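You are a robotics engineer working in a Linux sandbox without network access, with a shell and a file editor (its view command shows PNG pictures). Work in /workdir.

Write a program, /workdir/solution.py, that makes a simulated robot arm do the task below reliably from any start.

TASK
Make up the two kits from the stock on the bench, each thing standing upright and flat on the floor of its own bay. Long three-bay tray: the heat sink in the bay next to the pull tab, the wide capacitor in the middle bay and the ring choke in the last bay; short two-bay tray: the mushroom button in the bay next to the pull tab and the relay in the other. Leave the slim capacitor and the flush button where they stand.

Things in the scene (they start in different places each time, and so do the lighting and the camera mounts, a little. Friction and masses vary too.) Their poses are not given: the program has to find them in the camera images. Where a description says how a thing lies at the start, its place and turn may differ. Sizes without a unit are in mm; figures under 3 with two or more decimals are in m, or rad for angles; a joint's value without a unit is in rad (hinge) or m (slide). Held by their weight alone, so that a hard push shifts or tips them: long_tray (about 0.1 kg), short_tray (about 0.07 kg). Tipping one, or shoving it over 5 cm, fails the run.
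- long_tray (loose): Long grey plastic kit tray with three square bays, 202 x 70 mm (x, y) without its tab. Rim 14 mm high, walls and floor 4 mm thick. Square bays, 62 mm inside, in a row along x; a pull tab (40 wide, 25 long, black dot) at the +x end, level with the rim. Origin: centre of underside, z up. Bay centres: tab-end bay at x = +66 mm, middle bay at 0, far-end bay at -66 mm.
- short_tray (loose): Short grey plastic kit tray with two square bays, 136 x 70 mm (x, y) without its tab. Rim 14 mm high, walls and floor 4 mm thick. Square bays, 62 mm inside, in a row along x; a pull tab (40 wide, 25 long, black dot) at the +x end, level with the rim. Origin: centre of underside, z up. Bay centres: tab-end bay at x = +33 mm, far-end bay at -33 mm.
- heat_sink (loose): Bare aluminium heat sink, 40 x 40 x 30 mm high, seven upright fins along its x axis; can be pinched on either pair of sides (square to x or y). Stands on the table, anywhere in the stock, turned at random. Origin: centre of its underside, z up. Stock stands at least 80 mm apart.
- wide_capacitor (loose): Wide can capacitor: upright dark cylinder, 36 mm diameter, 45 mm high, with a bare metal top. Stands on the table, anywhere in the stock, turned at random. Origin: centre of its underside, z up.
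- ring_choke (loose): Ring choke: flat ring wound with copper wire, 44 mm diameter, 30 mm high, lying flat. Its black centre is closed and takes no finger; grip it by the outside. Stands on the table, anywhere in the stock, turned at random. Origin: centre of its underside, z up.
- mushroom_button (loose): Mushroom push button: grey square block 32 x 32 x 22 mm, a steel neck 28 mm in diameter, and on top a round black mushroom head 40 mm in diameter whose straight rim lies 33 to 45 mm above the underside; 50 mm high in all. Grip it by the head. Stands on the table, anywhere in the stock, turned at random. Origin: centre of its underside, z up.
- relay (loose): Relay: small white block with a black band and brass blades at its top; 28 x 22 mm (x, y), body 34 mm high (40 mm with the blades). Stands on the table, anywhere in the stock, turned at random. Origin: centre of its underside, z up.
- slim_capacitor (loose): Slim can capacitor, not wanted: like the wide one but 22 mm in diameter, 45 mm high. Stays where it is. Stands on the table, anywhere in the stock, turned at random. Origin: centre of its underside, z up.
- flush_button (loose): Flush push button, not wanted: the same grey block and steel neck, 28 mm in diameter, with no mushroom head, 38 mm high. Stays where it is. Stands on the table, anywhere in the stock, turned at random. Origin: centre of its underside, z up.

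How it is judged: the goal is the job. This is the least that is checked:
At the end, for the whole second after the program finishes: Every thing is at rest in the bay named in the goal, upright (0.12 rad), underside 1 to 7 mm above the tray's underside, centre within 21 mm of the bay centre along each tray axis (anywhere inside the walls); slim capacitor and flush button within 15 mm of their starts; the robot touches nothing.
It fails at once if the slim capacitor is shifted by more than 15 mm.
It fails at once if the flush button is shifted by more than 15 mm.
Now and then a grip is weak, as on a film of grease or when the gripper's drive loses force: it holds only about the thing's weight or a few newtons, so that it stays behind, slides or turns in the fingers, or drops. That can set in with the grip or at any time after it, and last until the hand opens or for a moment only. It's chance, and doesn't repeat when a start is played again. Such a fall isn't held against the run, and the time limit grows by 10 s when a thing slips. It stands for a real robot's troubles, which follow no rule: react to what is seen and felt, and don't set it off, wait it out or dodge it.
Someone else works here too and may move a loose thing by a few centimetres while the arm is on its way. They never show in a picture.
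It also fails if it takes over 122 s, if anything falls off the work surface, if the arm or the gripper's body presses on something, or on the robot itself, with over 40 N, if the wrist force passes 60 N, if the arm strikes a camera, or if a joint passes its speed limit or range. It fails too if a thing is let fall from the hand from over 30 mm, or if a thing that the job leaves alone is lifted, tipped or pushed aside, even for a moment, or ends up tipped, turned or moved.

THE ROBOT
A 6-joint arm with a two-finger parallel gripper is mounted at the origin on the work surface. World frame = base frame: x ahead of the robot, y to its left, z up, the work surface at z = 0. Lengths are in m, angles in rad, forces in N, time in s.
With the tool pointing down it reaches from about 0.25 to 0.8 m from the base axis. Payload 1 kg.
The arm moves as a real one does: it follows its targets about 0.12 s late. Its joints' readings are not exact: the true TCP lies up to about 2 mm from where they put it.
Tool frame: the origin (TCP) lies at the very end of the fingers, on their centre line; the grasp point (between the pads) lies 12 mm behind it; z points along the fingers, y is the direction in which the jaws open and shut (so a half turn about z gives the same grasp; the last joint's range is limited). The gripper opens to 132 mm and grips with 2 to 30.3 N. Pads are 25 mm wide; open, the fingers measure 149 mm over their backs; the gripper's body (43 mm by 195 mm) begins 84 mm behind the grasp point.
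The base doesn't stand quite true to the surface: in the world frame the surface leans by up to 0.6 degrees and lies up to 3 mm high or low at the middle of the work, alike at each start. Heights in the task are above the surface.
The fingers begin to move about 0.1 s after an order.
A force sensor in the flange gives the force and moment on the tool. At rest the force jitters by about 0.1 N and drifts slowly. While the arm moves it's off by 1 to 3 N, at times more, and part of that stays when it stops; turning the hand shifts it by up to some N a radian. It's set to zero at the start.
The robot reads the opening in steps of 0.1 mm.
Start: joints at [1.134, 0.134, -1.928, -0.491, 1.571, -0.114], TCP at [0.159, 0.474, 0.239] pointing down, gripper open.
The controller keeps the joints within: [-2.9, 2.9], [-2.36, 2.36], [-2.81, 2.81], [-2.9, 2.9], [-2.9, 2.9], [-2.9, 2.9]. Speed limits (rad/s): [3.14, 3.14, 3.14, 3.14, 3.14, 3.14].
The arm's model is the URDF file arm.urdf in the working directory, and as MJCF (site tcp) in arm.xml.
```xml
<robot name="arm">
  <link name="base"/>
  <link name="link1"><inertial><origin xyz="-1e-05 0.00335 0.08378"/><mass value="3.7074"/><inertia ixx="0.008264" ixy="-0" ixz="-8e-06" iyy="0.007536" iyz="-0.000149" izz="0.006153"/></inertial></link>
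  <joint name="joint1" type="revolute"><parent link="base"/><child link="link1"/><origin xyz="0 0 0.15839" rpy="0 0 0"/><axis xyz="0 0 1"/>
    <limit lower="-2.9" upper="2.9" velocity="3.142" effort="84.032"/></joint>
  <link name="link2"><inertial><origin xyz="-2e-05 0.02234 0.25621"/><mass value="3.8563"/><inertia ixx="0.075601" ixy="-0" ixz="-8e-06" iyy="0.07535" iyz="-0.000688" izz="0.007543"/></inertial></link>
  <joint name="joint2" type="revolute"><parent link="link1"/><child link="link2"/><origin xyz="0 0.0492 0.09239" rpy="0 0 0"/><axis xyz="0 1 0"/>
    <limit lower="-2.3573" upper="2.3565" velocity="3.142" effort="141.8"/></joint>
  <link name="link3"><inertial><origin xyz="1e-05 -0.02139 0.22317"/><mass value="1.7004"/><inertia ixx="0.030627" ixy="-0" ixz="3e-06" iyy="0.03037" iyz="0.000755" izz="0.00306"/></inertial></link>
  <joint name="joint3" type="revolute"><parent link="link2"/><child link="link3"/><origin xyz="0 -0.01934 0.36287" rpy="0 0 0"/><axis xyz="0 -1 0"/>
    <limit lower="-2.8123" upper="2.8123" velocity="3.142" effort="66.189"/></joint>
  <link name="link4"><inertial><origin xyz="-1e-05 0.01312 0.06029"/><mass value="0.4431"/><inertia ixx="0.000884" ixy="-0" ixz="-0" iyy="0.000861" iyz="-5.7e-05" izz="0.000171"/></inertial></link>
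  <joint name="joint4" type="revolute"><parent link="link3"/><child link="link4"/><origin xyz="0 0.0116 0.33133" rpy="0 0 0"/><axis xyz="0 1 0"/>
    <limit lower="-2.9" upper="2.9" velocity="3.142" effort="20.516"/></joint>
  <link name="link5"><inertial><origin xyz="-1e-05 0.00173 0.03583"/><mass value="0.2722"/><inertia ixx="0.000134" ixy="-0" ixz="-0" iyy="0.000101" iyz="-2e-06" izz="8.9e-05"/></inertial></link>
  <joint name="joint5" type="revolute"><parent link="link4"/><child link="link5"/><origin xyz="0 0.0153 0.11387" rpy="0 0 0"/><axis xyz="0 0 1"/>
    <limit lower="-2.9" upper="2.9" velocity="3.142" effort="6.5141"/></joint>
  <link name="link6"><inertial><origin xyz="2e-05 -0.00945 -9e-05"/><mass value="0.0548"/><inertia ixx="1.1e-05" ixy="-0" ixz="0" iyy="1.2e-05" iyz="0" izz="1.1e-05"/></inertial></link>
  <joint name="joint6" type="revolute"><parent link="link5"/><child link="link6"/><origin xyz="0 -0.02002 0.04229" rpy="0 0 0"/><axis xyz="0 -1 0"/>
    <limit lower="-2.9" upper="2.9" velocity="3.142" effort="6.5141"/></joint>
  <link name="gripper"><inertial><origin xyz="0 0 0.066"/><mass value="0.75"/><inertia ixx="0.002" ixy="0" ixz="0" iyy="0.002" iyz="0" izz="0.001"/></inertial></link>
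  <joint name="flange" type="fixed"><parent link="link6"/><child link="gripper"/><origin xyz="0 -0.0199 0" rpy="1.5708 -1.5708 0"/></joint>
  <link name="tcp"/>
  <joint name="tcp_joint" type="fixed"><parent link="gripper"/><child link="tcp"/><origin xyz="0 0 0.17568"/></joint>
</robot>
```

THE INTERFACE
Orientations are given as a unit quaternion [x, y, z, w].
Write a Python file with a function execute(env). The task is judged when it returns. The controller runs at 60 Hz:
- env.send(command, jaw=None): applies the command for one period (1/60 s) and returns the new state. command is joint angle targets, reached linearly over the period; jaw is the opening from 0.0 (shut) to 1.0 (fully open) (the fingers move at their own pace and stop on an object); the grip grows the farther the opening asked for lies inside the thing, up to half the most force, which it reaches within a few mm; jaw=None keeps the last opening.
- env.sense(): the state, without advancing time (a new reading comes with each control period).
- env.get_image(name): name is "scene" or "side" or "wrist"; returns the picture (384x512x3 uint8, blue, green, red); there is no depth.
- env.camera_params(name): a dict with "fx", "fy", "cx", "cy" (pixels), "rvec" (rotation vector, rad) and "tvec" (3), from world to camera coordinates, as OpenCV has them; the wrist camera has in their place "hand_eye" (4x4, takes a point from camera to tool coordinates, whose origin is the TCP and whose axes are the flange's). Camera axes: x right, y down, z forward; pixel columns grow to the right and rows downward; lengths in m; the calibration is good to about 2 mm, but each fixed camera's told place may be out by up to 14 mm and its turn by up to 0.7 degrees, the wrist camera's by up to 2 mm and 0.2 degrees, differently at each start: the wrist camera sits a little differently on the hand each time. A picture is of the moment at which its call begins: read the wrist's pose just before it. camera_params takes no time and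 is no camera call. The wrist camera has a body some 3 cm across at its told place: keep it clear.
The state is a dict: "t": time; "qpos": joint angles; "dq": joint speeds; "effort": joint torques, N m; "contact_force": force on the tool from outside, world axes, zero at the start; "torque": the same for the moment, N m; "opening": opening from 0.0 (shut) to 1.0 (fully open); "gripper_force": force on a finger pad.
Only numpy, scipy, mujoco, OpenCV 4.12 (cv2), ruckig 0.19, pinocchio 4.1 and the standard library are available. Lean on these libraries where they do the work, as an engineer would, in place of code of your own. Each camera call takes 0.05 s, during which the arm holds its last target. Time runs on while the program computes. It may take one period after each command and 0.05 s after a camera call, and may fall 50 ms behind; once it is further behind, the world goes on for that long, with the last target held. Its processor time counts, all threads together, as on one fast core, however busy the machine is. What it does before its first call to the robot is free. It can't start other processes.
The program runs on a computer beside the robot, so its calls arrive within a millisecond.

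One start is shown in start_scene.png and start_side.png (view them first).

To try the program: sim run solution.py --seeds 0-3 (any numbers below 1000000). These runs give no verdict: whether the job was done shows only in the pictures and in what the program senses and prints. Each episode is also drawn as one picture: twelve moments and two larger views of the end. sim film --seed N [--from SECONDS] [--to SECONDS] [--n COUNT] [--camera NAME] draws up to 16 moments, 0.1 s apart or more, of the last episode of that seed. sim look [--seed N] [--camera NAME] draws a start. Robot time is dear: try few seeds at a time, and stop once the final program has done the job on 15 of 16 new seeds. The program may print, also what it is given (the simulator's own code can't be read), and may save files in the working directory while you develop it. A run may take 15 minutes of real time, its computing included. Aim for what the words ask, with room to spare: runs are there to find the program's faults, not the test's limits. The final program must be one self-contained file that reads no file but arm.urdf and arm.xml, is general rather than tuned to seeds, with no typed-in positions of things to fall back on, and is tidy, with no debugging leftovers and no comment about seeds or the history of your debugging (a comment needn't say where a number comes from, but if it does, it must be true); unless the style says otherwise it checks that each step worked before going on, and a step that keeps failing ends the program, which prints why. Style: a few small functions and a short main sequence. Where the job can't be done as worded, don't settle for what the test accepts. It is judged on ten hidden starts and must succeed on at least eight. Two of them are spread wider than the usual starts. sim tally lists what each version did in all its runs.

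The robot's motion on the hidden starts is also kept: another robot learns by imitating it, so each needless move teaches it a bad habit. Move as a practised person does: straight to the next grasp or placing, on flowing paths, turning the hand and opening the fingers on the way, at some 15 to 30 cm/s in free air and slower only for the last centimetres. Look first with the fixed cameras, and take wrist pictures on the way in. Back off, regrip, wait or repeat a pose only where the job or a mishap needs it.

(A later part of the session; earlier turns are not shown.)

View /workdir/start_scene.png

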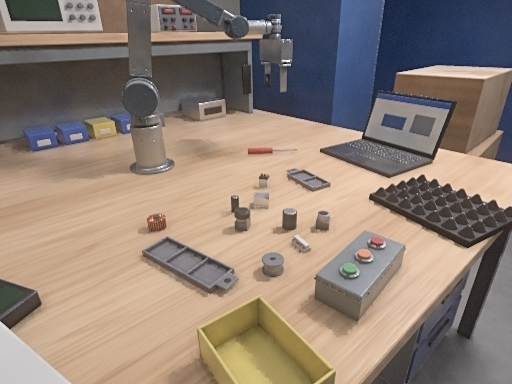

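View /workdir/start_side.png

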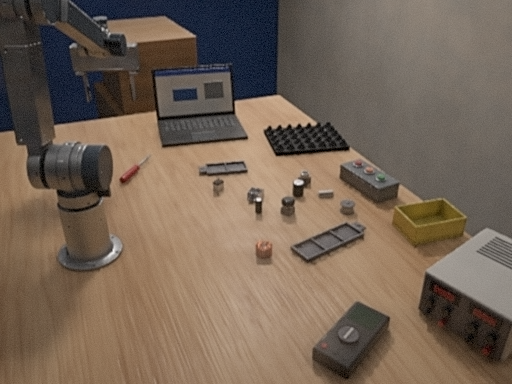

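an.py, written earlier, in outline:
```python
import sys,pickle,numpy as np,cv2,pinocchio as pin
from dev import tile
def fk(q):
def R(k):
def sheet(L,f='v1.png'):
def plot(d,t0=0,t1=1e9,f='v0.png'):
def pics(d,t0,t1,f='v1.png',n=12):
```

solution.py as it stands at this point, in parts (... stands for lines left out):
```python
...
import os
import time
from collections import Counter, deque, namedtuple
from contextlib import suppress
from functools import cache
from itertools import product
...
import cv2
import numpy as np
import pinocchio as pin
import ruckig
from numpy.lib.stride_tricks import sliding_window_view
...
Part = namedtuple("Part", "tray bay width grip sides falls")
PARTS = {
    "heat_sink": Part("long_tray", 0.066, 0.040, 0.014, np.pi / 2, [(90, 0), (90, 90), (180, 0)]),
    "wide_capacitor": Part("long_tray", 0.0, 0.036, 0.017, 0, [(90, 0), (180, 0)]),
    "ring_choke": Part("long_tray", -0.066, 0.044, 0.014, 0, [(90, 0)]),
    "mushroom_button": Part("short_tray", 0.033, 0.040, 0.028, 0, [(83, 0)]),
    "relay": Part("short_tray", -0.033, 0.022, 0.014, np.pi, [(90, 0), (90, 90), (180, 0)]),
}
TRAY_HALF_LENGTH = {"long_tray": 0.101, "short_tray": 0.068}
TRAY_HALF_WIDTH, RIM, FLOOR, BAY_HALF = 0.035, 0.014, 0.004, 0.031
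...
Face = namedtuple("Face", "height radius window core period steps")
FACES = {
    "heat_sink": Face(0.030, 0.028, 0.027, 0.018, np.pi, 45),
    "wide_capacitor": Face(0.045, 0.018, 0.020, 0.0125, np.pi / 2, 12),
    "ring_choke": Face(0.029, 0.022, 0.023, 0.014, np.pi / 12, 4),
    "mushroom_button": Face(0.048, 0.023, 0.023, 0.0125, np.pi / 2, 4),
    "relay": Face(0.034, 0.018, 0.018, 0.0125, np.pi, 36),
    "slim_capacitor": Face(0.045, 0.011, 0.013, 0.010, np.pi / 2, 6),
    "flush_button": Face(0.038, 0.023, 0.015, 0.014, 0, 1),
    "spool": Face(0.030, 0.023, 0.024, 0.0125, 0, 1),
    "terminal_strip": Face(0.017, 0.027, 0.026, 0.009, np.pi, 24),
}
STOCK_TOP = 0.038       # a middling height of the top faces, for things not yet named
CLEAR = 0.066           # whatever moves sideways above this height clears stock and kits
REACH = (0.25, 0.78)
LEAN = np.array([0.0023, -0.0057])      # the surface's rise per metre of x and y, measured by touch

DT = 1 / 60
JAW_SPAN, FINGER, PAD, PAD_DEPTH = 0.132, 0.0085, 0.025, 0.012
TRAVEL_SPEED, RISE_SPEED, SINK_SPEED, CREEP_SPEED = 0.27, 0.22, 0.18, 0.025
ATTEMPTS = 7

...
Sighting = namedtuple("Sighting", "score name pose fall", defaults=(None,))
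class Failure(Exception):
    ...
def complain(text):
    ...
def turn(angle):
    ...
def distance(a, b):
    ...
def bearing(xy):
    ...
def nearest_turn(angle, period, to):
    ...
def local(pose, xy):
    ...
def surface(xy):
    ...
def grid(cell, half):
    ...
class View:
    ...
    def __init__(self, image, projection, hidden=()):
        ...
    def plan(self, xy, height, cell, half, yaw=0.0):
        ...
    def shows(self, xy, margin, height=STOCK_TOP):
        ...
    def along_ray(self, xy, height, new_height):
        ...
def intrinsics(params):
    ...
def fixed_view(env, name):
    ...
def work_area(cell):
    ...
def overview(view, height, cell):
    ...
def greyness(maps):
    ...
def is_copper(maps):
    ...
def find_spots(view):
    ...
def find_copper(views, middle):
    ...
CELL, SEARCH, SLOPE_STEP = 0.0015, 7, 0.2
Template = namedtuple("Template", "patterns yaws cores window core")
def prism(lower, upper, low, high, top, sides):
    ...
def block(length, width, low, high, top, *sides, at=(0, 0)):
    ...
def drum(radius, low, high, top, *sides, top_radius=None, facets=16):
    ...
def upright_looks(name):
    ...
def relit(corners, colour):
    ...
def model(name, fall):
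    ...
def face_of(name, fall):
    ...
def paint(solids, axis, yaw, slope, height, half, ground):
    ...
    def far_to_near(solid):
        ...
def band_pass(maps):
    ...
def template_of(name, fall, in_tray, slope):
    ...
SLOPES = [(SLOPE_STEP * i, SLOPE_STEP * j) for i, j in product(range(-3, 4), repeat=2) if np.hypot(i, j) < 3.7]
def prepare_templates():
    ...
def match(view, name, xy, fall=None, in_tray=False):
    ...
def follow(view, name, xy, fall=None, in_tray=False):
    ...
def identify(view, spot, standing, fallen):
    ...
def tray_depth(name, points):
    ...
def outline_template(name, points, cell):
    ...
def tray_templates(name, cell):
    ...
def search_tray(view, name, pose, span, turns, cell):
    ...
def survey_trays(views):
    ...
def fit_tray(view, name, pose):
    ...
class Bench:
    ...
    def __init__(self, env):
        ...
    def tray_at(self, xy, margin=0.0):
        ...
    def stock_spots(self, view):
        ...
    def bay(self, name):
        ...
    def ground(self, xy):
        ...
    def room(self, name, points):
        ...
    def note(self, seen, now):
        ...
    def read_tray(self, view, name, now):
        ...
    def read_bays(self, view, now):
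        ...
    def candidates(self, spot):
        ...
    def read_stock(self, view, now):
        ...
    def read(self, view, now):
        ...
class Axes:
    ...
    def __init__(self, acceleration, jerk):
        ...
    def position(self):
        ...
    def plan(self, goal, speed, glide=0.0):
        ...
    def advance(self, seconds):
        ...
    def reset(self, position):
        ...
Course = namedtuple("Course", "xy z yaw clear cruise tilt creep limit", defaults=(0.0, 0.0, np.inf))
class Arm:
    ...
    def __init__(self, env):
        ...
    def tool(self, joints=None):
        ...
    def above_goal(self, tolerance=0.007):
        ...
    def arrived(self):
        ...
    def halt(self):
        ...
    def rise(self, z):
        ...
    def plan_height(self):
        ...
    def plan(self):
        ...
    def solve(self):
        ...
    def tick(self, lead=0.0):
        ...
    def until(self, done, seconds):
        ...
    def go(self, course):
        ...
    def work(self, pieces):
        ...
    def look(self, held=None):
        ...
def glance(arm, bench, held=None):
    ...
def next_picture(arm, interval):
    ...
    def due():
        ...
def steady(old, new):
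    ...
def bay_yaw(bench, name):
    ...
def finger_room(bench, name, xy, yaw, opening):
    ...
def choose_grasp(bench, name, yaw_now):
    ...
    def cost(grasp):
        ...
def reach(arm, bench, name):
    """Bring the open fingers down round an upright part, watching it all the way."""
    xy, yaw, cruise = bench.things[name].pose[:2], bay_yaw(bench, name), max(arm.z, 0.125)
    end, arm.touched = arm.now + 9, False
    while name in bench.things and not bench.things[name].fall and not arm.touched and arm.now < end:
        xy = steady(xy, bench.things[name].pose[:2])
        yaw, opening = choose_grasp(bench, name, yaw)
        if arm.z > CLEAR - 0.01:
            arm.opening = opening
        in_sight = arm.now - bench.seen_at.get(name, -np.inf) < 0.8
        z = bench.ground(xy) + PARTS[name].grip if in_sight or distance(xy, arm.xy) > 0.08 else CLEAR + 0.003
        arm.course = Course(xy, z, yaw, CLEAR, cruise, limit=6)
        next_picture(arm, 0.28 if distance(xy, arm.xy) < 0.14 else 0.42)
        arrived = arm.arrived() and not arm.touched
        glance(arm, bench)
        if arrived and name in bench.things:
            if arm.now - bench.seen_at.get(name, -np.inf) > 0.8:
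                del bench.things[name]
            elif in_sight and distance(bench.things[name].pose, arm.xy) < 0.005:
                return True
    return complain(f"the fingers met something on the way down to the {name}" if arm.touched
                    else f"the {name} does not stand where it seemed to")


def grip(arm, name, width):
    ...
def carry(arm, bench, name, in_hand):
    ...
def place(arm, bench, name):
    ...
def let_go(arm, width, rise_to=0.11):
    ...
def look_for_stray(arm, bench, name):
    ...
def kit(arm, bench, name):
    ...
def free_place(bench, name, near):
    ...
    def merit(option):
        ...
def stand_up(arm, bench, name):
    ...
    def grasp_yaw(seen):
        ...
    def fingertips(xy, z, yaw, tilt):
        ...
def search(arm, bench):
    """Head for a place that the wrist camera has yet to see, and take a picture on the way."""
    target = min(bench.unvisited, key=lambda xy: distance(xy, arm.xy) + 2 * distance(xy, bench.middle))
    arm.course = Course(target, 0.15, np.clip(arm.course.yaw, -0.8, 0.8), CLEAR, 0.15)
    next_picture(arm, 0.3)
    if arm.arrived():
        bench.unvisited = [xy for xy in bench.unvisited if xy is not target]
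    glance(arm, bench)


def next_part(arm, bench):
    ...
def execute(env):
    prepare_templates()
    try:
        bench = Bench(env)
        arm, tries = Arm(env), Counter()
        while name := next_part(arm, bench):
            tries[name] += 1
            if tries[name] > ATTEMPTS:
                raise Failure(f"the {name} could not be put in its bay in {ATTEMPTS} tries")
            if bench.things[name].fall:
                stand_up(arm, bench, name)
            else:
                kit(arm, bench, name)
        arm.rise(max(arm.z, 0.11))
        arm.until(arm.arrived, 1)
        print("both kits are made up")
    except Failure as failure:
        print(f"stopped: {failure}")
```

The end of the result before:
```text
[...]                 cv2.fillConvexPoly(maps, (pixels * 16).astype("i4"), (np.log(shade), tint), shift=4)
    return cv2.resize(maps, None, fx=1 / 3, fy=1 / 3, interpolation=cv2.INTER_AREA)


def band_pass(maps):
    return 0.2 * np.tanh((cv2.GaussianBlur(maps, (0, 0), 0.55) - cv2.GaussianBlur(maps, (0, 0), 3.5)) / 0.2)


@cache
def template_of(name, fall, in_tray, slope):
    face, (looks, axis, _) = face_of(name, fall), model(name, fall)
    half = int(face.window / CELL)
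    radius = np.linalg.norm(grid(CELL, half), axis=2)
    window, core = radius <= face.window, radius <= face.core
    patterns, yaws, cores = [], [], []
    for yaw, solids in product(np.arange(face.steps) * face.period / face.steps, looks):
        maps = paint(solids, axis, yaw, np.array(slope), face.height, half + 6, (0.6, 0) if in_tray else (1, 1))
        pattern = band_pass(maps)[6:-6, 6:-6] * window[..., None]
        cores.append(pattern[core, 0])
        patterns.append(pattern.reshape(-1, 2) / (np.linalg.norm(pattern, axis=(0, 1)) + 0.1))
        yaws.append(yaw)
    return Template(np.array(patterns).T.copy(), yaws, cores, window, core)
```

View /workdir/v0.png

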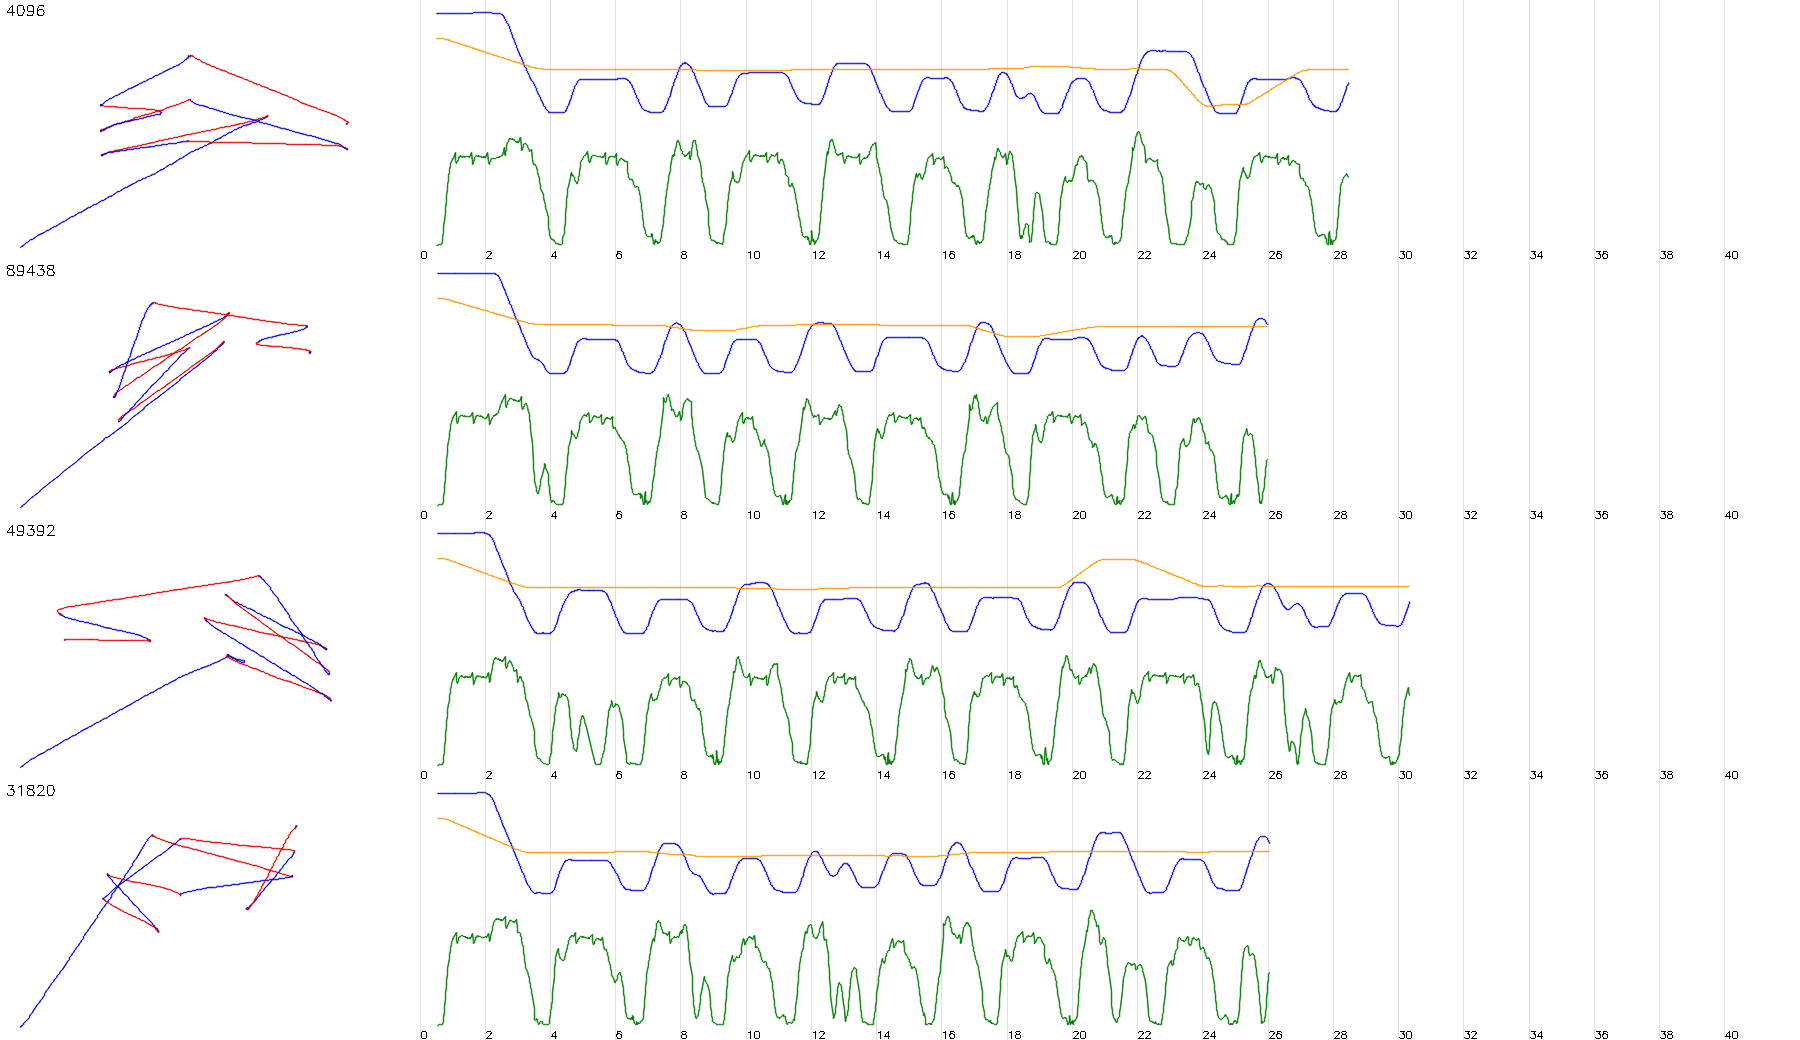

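```bash
cd /workdir && python3 an.py 4096 17 19.5; python3 an.py 4096 21.5 24.5; python3 an.py 89438 2 4.2;  python3 an.py 31820 7 9; python3 an.py 31820 11.5 14; python3 -c "
from an import *
sheet([(4096,[17.7,18.1,18.4,18.7]),(31820,[12,12.4,12.7,13]),(4096,[22,22.5,23,23.4])])"
```

View /workdir/v1.png

```text

17.53 long_:0.23(466,258,2) 
17.60 B-wide_:0.45(466,261,30) 
17.88 long_:0.25(464,254,2) 
17.95 relay:0.32(524,113,95) 
18.23 long_:0.12(464,254,2) 
18.30 heat_:0.48(514,101,8) 
18.58 long_:0.08(464,256,2) 
18.65 heat_:0.55(517,103,8) 
18.93 heat_:0.43(517,103,8) 
19.02 heat_:0.39(516,103,8) ['reach', ['heat_sink'], True] 
19.32 ['grip', ['heat_sink', 0.04], True] 

21.77 long_:0.21(465,257,2) 
21.83 B-heat_:0.40(524,261,4) ['search', [], None] 
22.15 long_:0.14(465,255,2) 
22.22 termi:0.61(675,140,150) slim_:0.34(664,54,30) ['search', [], None] 
22.53 long_:0.15(464,253,2) 
22.60 termi:0.67(673,140,150) 
22.62 slim_:0.68(722,-26,60) relay:0.49(665,25,95) 
22.63 termi:0.12(479,-104,83) ['search', [], None] 
22.88 long_:0.07(464,253,2) 
22.95 slim_:0.23(663,-122,30) 
22.97 slim_:0.71(721,-25,60) 
22.98 termi:0.48(673,140,150) 
23.00 relay:0.61(662,26,95) 
23.23 slim_:0.26(496,-92,75) slim_:0.24(662,-124,30) 
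23.30 slim_:0.70(719,-25,60) termi:0.37(673,141,150) 
23.32 relay:0.65(662,27,95) 
23.58 slim_:0.18(650,-132,0) slim_:0.73(721,-26,60) termi:0.37(674,141,150) 
23.65 relay:0.69(663,26,95) 
23.93 slim_:0.63(720,-26,60) relay:0.60(664,25,100) slim_:0.17(665,127,60) 
24.28 relay:0.56(664,24,100) slim_:0.54(720,-26,60) 
24.45 relay:0.45(664,25,100) slim_:0.52(719,-27,60) ['reach', ['relay'], True] 

2.04 long_:0.35(449,230,12) 
2.11 flush:0.82(483,132,0) 
2.12 flush:0.37(558,128,0) 
2.54 long_:0.33(448,228,12) 
2.61 heat_:0.77(581,28,88) 
2.62 flush:0.84(480,132,0) 
2.64 termi:0.22(588,-30,0) 
2.66 termi:0.56(480,-89,8) 
2.67 slim_:0.75(571,112,30) 
2.69 termi:0.26(494,-111,15) 
3.04 heat_:0.55(580,29,88) spool:0.49(510,-146,0) 
3.11 flush:0.88(478,131,0) 
3.12 ring_:0.61(597,-64,4) 
3.14 slim_:0.71(570,112,30) 
3.16 slim_:0.17(666,-71,30) 
3.39 heat_:0.77(578,28,88) mushr:0.36(595,-148,68) 
3.46 wide_:0.77(672,-77,83) 
3.48 ring_:0.62(596,-65,4) 
3.49 slim_:0.27(522,-76,15) 
3.51 relay:0.10(530,-124,5) 
3.74 heat_:0.63(579,27,88) wide_:0.69(671,-77,83) 
3.81 ring_:0.61(595,-64,4) 
3.83 slim_:0.26(603,-147,75) 
3.86 heat_:0.69(578,28,88) wide_:0.71(671,-76,83) 
3.92 ring_:0.62(596,-64,4) 
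3.94 slim_:0.20(602,-145,15) ['reach', ['ring_choke'], True] 
4.19 ['grip', ['ring_choke', 0.044], True] 

7.08 long_:0.20(619,-246,355) 
7.14 B-ring_:0.70(555,-244,4) 
7.58 long_:0.11(621,-243,355) 
7.64 spool:0.85(627,-34,0) 
7.66 relay:0.30(484,-125,85) 
7.67 flush:0.77(643,-103,0) 
7.69 relay:0.48(505,51,170) 
7.92 spool:0.67(628,-33,0) flush:0.26(483,-124,0) 
7.99 wide_:0.55(655,53,45) termi:0.50(424,-181,135) 
8.01 slim_:0.61(590,103,30) flush:0.20(626,-86,0) 
8.03 relay:0.54(507,51,165) 
8.28 slim_:0.70(591,101,30) relay:0.45(508,51,165) 
8.34 relay:0.09(617,-26,90) 
8.62 slim_:0.67(591,101,30) relay:0.60(508,50,165) 
8.81 slim_:0.64(591,101,30) relay:0.53(509,50,165) ['reach', ['relay'], True] 

11.76 short:0.26(530,249,167) 
11.82 B-relay:0.36(564,243,170) 
12.26 short:0.32(530,247,167) 
12.61 mushr:0.63(413,110,45) 
12.96 short:0.10(530,251,168) 
13.03 mushr:0.62(412,110,0) 
13.31 mushr:0.57(414,110,0) 
13.41 mushr:0.61(413,110,45) ['reach', ['mushroom_button'], True] 
13.71 ['grip', ['mushroom_button', 0.04], True]
```

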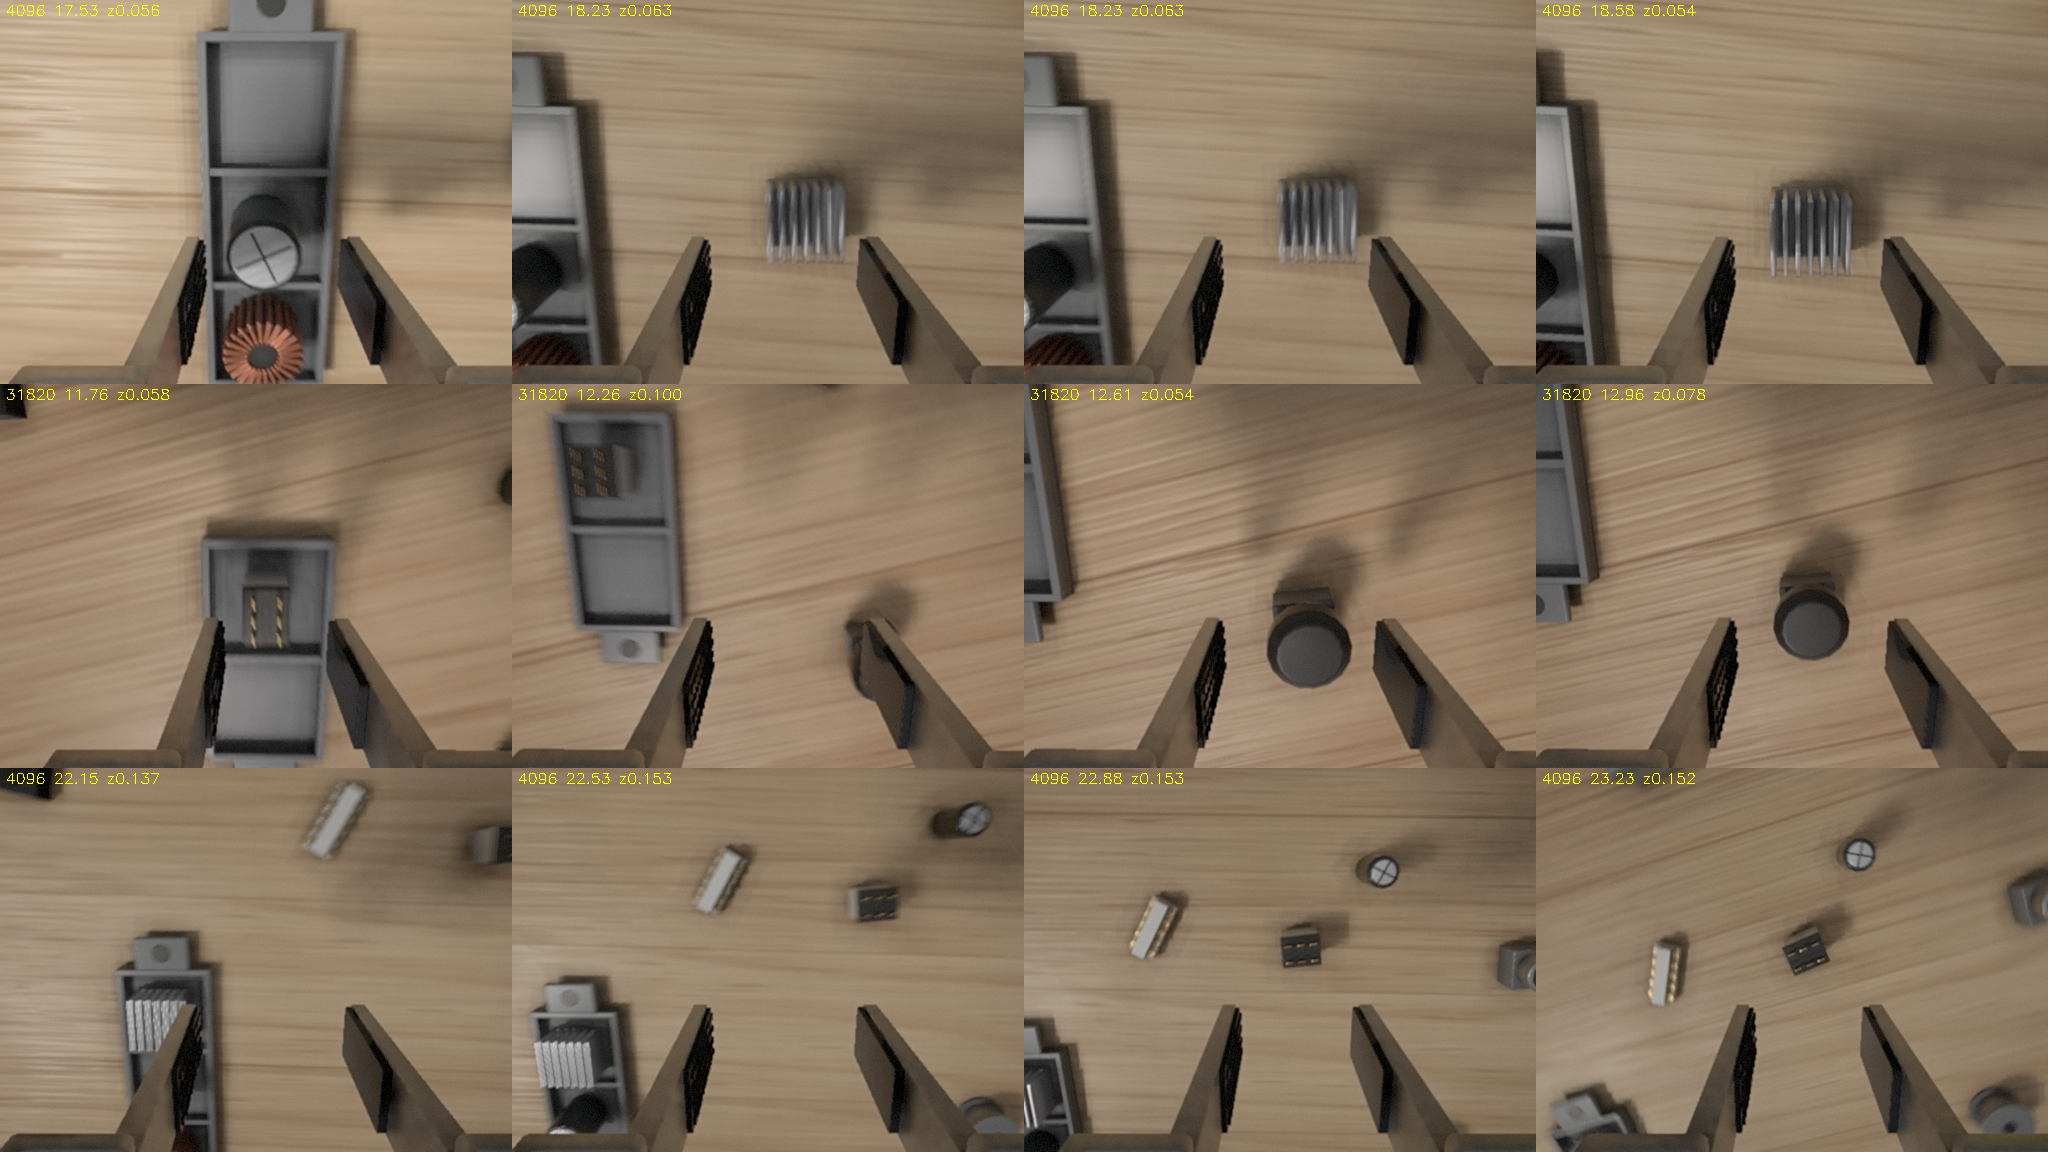

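```bash
cd /workdir && python3 - <<'E'
s=open('solution.py').read()
a="if in_sight or distance(xy, arm.xy) > 0.08 else CLEAR + 0.003"
assert a in s
s=s.replace(a,"if in_sight else CLEAR + 0.003")
a="""        arm.rise(max(arm.z, 0.11))
        arm.until(arm.arrived, 1)
"""
assert a in s
s=s.replace(a,"""        arm.rise(max(arm.z, LOOKOUT))
        arm.until(arm.arrived, 1.5)
""")
a="Course(target, 0.15, np.clip(arm.course.yaw, -0.8, 0.8), CLEAR, 0.15)"
assert a in s
s=s.replace(a,"Course(target, LOOKOUT, np.clip(arm.course.yaw, -0.8, 0.8), CLEAR, LOOKOUT)")
s=s.replace("REACH = (0.25, 0.78)\n","LOOKOUT = 0.15          # the hand's height while it looks for things\nREACH = (0.25, 0.78)\n")
open('solution.py','w').write(s)
E
python3 -m pyflakes solution.py 2>&1|head; awk 'length>120{print FILENAME": "FNR": "length}' solution.py; sim run dbg.py --seeds 44-47 | grep -v drawn
```

```text
solution.py: 676: 122
seed 44: ran (29.24 s, 0.78 s of it while the program computed)
  peaks (forces smoothed over 0.04 s; joint_speed as a share of its limit): {'wrist_N': 14.15, 'joint_speed': 0.53}
  printed:
    27.58 both kits are made up
    log 25549 ring:1.5 mush:0.8 rela:0.8 wide:0.9 heat:0.4
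seed 45: ran (29.89 s, 0.82 s of it while the program computed)
  peaks (forces smoothed over 0.04 s; joint_speed as a share of its limit): {'wrist_N': 12.6, 'joint_speed': 0.6}
  printed:
    28.18 both kits are made up
    log 63348 ring:1.3 heat:0.8 rela:-0.7 mush:1.8 wide:1.3
seed 46: ran (25.84 s, 0.76 s of it while the program computed)
  peaks (forces smoothed over 0.04 s; joint_speed as a share of its limit): {'wrist_N': 12.67, 'joint_speed': 0.41}
  printed:
    24.20 both kits are made up
    log 66175 ring:1.3 heat:1.8 mush:2.2 wide:1.3 rela:-1.8
seed 47: ran (34.4 s, 0.85 s of it while the program computed)
  peaks (forces smoothed over 0.04 s; joint_speed as a share of its limit): {'wrist_N': 14.01, 'joint_speed': 0.47}
  printed:
    9.65 the wide_capacitor slipped out of the fingers
    32.67 both kits are made up
    WEAK at 9.45 force 4.5
    log 9859 ring:1.4 wide:None wide:1.3 mush:1.1 heat:1.2 rela:-0.2
4 run
```

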